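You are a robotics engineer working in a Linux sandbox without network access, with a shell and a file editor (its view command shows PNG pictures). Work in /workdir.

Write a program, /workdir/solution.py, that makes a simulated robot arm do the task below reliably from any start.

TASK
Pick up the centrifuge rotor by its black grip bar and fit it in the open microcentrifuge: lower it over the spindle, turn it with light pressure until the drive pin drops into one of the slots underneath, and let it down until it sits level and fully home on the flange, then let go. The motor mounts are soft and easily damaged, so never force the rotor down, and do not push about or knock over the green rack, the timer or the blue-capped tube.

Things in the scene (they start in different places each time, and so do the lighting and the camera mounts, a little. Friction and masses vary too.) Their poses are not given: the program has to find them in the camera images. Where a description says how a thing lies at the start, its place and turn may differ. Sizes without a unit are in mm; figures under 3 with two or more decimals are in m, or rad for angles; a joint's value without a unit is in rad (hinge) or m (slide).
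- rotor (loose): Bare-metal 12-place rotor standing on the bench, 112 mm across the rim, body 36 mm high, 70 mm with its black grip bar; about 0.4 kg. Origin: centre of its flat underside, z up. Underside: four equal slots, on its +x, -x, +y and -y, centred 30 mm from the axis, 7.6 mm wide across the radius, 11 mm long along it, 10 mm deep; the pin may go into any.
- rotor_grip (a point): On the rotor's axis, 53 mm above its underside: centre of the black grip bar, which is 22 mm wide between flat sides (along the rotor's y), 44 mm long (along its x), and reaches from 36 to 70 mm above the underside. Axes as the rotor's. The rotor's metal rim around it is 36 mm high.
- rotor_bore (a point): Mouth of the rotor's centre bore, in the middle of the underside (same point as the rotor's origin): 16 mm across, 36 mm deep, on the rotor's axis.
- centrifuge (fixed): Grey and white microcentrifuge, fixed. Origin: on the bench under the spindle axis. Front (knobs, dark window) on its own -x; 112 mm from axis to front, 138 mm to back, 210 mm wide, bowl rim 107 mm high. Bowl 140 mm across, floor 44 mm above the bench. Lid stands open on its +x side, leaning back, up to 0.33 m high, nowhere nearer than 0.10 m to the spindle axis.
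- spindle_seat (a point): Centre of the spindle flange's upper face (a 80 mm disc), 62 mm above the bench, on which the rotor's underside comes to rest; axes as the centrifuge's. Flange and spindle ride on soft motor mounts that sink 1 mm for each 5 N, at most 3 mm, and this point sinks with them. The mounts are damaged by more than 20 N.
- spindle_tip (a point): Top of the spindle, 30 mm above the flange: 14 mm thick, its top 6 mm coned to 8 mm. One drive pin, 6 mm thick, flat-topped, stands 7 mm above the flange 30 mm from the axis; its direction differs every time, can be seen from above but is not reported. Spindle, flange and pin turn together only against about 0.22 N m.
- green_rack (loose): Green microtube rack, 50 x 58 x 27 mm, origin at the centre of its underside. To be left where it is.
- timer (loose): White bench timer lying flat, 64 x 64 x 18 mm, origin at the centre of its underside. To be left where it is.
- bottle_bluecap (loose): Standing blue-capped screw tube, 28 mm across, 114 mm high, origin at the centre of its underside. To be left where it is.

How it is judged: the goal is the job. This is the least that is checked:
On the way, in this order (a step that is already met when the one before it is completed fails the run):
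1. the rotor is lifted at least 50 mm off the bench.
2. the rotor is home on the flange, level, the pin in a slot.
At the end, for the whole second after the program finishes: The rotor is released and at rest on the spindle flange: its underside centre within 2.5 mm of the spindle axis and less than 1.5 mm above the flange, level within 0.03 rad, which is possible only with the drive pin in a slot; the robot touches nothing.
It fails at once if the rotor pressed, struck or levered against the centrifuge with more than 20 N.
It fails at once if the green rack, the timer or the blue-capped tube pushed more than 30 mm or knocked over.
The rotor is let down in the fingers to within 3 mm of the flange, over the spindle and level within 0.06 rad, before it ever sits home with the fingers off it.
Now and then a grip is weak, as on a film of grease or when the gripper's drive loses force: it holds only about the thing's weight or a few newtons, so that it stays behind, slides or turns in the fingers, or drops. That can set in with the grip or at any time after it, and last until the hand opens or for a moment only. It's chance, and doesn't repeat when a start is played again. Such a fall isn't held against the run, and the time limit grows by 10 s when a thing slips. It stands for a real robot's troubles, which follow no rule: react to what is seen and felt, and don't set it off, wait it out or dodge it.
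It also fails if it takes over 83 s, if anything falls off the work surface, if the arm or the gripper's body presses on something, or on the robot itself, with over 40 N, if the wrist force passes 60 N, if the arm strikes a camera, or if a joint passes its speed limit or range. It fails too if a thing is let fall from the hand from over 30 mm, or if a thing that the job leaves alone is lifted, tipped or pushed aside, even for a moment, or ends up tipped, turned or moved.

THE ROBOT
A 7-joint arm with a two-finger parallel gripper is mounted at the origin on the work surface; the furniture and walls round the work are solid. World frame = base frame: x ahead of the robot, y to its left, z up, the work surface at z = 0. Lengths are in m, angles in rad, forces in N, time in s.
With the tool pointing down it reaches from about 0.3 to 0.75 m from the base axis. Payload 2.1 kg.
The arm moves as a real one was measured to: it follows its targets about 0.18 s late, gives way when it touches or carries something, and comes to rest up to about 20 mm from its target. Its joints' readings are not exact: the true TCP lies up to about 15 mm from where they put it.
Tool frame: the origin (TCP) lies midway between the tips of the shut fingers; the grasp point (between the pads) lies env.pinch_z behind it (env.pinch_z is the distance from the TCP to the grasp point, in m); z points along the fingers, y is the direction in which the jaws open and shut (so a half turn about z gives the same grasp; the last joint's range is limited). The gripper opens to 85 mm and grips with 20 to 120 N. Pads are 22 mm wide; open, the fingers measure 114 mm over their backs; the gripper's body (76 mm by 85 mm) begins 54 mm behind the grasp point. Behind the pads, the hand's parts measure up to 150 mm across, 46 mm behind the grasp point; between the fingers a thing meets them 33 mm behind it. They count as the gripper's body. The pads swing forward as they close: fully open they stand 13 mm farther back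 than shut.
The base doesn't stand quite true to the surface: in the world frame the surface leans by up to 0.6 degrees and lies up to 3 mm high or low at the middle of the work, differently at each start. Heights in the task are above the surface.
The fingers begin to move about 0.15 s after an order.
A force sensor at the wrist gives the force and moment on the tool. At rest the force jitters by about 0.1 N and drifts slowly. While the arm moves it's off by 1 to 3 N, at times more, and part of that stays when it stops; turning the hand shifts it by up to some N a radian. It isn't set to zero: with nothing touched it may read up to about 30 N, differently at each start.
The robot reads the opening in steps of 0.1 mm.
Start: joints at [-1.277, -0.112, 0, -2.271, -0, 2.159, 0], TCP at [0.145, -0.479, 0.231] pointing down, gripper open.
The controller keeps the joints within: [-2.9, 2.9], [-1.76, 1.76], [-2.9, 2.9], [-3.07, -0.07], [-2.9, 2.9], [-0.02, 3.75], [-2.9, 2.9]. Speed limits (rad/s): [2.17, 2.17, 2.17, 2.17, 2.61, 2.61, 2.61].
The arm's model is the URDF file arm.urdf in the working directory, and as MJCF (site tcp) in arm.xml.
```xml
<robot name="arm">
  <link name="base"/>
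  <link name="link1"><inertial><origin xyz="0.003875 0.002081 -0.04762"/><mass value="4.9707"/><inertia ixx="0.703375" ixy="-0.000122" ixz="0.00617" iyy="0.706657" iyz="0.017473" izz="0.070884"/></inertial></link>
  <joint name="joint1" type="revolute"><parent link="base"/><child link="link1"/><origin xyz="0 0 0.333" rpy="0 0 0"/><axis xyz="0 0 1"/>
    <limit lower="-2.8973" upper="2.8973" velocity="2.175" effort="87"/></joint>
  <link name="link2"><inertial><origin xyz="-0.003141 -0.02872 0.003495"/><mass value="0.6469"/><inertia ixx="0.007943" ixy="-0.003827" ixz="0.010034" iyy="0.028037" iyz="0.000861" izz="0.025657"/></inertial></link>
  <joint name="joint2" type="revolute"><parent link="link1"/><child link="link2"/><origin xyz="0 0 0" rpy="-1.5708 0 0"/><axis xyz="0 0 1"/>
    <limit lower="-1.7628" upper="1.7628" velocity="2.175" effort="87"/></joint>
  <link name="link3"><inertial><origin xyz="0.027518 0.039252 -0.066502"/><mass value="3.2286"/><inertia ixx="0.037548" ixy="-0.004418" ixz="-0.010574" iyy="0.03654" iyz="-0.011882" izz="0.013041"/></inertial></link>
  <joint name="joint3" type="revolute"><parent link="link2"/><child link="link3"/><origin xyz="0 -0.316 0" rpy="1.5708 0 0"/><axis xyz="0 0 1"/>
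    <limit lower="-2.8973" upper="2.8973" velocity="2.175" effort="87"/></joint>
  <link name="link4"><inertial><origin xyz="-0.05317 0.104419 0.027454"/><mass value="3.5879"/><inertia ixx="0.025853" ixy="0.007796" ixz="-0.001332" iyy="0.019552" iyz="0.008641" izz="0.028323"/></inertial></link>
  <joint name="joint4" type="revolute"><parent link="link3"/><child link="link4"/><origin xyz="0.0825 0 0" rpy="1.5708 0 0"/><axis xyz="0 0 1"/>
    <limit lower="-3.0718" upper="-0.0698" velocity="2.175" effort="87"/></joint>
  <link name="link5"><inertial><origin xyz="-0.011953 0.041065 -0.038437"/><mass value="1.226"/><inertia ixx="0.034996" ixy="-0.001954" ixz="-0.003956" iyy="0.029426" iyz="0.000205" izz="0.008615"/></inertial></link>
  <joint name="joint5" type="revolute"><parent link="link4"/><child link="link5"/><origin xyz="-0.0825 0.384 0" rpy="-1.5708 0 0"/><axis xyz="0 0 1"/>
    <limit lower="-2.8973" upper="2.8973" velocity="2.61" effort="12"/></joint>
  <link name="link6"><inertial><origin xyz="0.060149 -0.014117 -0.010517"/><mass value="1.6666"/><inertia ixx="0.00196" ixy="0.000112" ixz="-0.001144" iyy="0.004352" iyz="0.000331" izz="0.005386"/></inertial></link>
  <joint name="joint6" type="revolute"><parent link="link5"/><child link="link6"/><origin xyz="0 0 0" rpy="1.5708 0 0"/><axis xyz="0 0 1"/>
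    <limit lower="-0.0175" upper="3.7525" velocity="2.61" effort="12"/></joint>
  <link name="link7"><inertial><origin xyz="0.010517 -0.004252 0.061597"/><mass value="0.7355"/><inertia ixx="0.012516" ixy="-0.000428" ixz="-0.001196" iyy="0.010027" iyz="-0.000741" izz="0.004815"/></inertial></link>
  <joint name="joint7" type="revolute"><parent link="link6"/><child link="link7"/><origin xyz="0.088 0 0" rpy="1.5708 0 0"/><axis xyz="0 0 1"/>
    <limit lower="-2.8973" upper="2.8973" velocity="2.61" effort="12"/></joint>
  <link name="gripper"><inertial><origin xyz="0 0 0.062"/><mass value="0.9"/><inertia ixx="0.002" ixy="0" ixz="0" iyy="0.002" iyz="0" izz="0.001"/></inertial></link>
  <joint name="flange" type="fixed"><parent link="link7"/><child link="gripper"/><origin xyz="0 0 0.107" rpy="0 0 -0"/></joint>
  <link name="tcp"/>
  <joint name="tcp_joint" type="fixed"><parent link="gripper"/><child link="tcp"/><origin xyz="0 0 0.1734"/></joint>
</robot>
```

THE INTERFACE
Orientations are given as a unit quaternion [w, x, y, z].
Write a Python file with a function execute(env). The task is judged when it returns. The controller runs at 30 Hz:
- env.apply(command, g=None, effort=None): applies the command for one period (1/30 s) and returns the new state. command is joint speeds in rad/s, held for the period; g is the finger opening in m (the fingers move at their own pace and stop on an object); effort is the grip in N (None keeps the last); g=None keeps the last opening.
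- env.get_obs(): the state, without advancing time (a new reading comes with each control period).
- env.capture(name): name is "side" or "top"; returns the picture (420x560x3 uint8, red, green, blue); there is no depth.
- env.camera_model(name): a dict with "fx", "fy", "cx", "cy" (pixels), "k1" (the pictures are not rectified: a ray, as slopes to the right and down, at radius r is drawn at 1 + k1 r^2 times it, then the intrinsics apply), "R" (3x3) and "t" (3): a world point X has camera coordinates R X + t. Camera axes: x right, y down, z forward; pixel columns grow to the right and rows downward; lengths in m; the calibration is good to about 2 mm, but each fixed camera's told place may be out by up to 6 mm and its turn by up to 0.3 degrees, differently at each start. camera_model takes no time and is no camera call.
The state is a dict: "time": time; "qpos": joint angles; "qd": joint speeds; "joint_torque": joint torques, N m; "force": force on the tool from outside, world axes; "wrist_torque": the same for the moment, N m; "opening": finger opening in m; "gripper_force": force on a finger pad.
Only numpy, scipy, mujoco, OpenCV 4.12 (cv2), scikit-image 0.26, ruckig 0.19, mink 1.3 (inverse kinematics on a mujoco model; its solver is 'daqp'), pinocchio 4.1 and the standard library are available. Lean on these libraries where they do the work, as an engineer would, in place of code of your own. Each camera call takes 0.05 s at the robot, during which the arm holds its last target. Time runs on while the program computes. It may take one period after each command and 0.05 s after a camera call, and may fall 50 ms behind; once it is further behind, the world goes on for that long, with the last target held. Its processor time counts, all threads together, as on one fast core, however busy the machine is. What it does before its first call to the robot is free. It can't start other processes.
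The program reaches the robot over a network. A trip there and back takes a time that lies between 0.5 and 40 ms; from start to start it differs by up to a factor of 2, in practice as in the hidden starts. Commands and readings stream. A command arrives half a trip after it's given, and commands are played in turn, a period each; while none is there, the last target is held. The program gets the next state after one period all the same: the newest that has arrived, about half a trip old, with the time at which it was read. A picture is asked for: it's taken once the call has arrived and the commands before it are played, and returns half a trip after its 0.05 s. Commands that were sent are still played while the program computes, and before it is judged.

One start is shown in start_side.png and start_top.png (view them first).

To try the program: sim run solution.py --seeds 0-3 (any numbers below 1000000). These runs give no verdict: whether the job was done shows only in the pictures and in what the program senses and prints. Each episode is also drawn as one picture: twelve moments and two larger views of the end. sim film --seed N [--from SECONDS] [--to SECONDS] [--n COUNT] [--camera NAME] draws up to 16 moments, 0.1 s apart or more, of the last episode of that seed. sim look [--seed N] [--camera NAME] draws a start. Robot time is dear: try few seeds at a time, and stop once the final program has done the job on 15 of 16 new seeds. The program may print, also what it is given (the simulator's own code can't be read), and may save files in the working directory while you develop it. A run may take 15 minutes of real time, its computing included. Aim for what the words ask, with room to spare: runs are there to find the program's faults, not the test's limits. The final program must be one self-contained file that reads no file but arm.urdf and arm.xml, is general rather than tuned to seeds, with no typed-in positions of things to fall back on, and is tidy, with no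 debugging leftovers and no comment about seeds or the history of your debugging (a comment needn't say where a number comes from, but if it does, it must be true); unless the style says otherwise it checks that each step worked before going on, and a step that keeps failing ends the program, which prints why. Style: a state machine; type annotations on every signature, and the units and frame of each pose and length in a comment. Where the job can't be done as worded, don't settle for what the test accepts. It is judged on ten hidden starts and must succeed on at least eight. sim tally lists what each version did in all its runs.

View /workdir/start_side.png

View /workdir/start_top.png

```bash
cd /workdir; ls -la; cat arm.xml; sim --help; sim run --help; sim look --help; sim film --help; nproc
```

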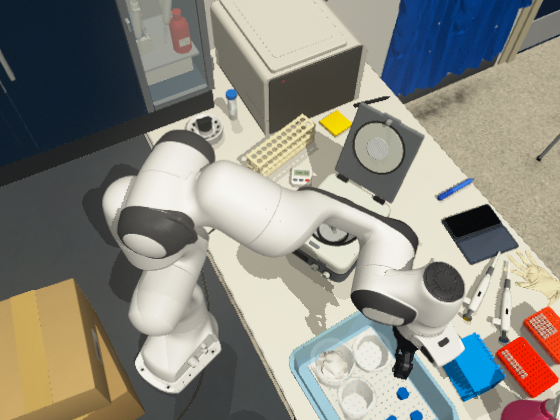

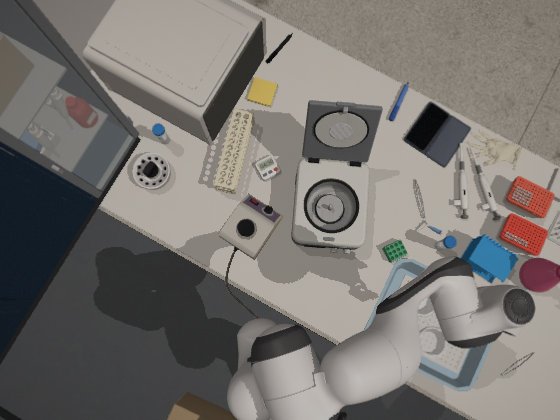

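```text
total 656
drwxr-xr-x  3 agent agent   4096 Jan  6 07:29 .
drwxr-xr-x 23 root  root    4096 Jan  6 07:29 ..
-rw-r--r--  1 agent agent   3563 Jan  1  1970 arm.urdf
-rw-r--r--  1 agent agent   2535 Jan  1  1970 arm.xml
drwxr-xr-x  2 agent agent   4096 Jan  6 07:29 pics
-rw-r--r--  1 agent agent 349387 Jan  1  1970 start_side.png
-rw-r--r--  1 agent agent 296333 Jan  1  1970 start_top.png
<mujoco model="arm">
  <compiler angle="radian" eulerseq="XYZ"/>
  <worldbody>
    <body name="link1" pos="0 0 0.333" euler="0 0 0">
      <joint name="joint1" axis="0 0 1" range="-2.8973 2.8973" armature="0.0347"/>
      <inertial pos="0.003875 0.002081 -0.04762" mass="4.9707" fullinertia="0.703375 0.706657 0.070884 -0.000122 0.00617 0.017473"/>
      <body name="link2" pos="0 0 0" euler="-1.5708 0 0">
        <joint name="joint2" axis="0 0 1" range="-1.7628 1.7628" armature="0.0878"/>
        <inertial pos="-0.003141 -0.02872 0.003495" mass="0.6469" fullinertia="0.007943 0.028037 0.025657 -0.003827 0.010034 0.000861"/>
        <body name="link3" pos="0 -0.316 0" euler="1.5708 0 0">
          <joint name="joint3" axis="0 0 1" range="-2.8973 2.8973" armature="0.0958"/>
          <inertial pos="0.027518 0.039252 -0.066502" mass="3.2286" fullinertia="0.037548 0.03654 0.013041 -0.004418 -0.010574 -0.011882"/>
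          <body name="link4" pos="0.0825 0 0" euler="1.5708 0 0">
            <joint name="joint4" axis="0 0 1" range="-3.0718 -0.0698" armature="0.032"/>
            <inertial pos="-0.05317 0.104419 0.027454" mass="3.5879" fullinertia="0.025853 0.019552 0.028323 0.007796 -0.001332 0.008641"/>
            <body name="link5" pos="-0.0825 0.384 0" euler="-1.5708 0 0">
              <joint name="joint5" axis="0 0 1" range="-2.8973 2.8973" armature="0.0621"/>
              <inertial pos="-0.011953 0.041065 -0.038437" mass="1.226" fullinertia="0.034996 0.029426 0.008615 -0.001954 -0.003956 0.000205"/>
              <body name="link6" pos="0 0 0" euler="1.5708 0 0">
                <joint name="joint6" axis="0 0 1" range="-0.0175 3.7525" armature="0.0664"/>
                <inertial pos="0.060149 -0.014117 -0.010517" mass="1.6666" fullinertia="0.00196 0.004352 0.005386 0.000112 -0.001144 0.000331"/>
                <body name="link7" pos="0.088 0 0" euler="1.5708 0 0">
                  <joint name="joint7" axis="0 0 1" range="-2.8973 2.8973" armature="0.021"/>
                  <inertial pos="0.010517 -0.004252 0.061597" mass="0.7355" fullinertia="0.012516 0.010027 0.004815 -0.000428 -0.001196 -0.000741"/>
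                  <body name="gripper" pos="0 0 0.107" euler="0 0 -0">
                    <inertial pos="0 0 0.062" mass="0.9" diaginertia="0.002 0.002 0.001"/>
                    <site name="tcp" pos="0 0 0.1734"/>
                  </body>
                </body>
              </body>
            </body>
          </body>
        </body>
      </body>
    </body>
  </worldbody>
</mujoco>usage: sim [-h] {run,look,film,tally} ...

positional arguments:
  {run,look,film,tally}

options:
  -h, --help            show this help message and exit
usage: sim run [-h] [--seeds SEEDS] [--film] program

positional arguments:
  program

options:
  -h, --help     show this help message and exit
  --seeds SEEDS
  --film
usage: sim look [-h] [--seed SEED] [--camera CAMERA]

options:
  -h, --help       show this help message and exit
  --seed SEED
  --camera CAMERA
usage: sim film [-h] [--seed SEED] [--from START] [--to STOP] [--n N]
                [--camera CAMERA]

options:
  -h, --help       show this help message and exit
  --seed SEED
  --from START
  --to STOP
  --n N
  --camera CAMERA
4
```

```bash
cd /workdir; for s in 1 2 3 4 5 6; do sim look --seed $s; done; ls pics; sim tally
```

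```text
picture: /workdir/pics/look_1.png
picture: /workdir/pics/look_2.png
picture: /workdir/pics/look_3.png
picture: /workdir/pics/look_4.png
picture: /workdir/pics/look_5.png
picture: /workdir/pics/look_6.png
look_1.png
look_2.png
look_3.png
look_4.png
look_5.png
look_6.png
no runs yet
```

View /workdir/pics/look_1.png

View /workdir/pics/look_2.png

View /workdir/pics/look_3.png

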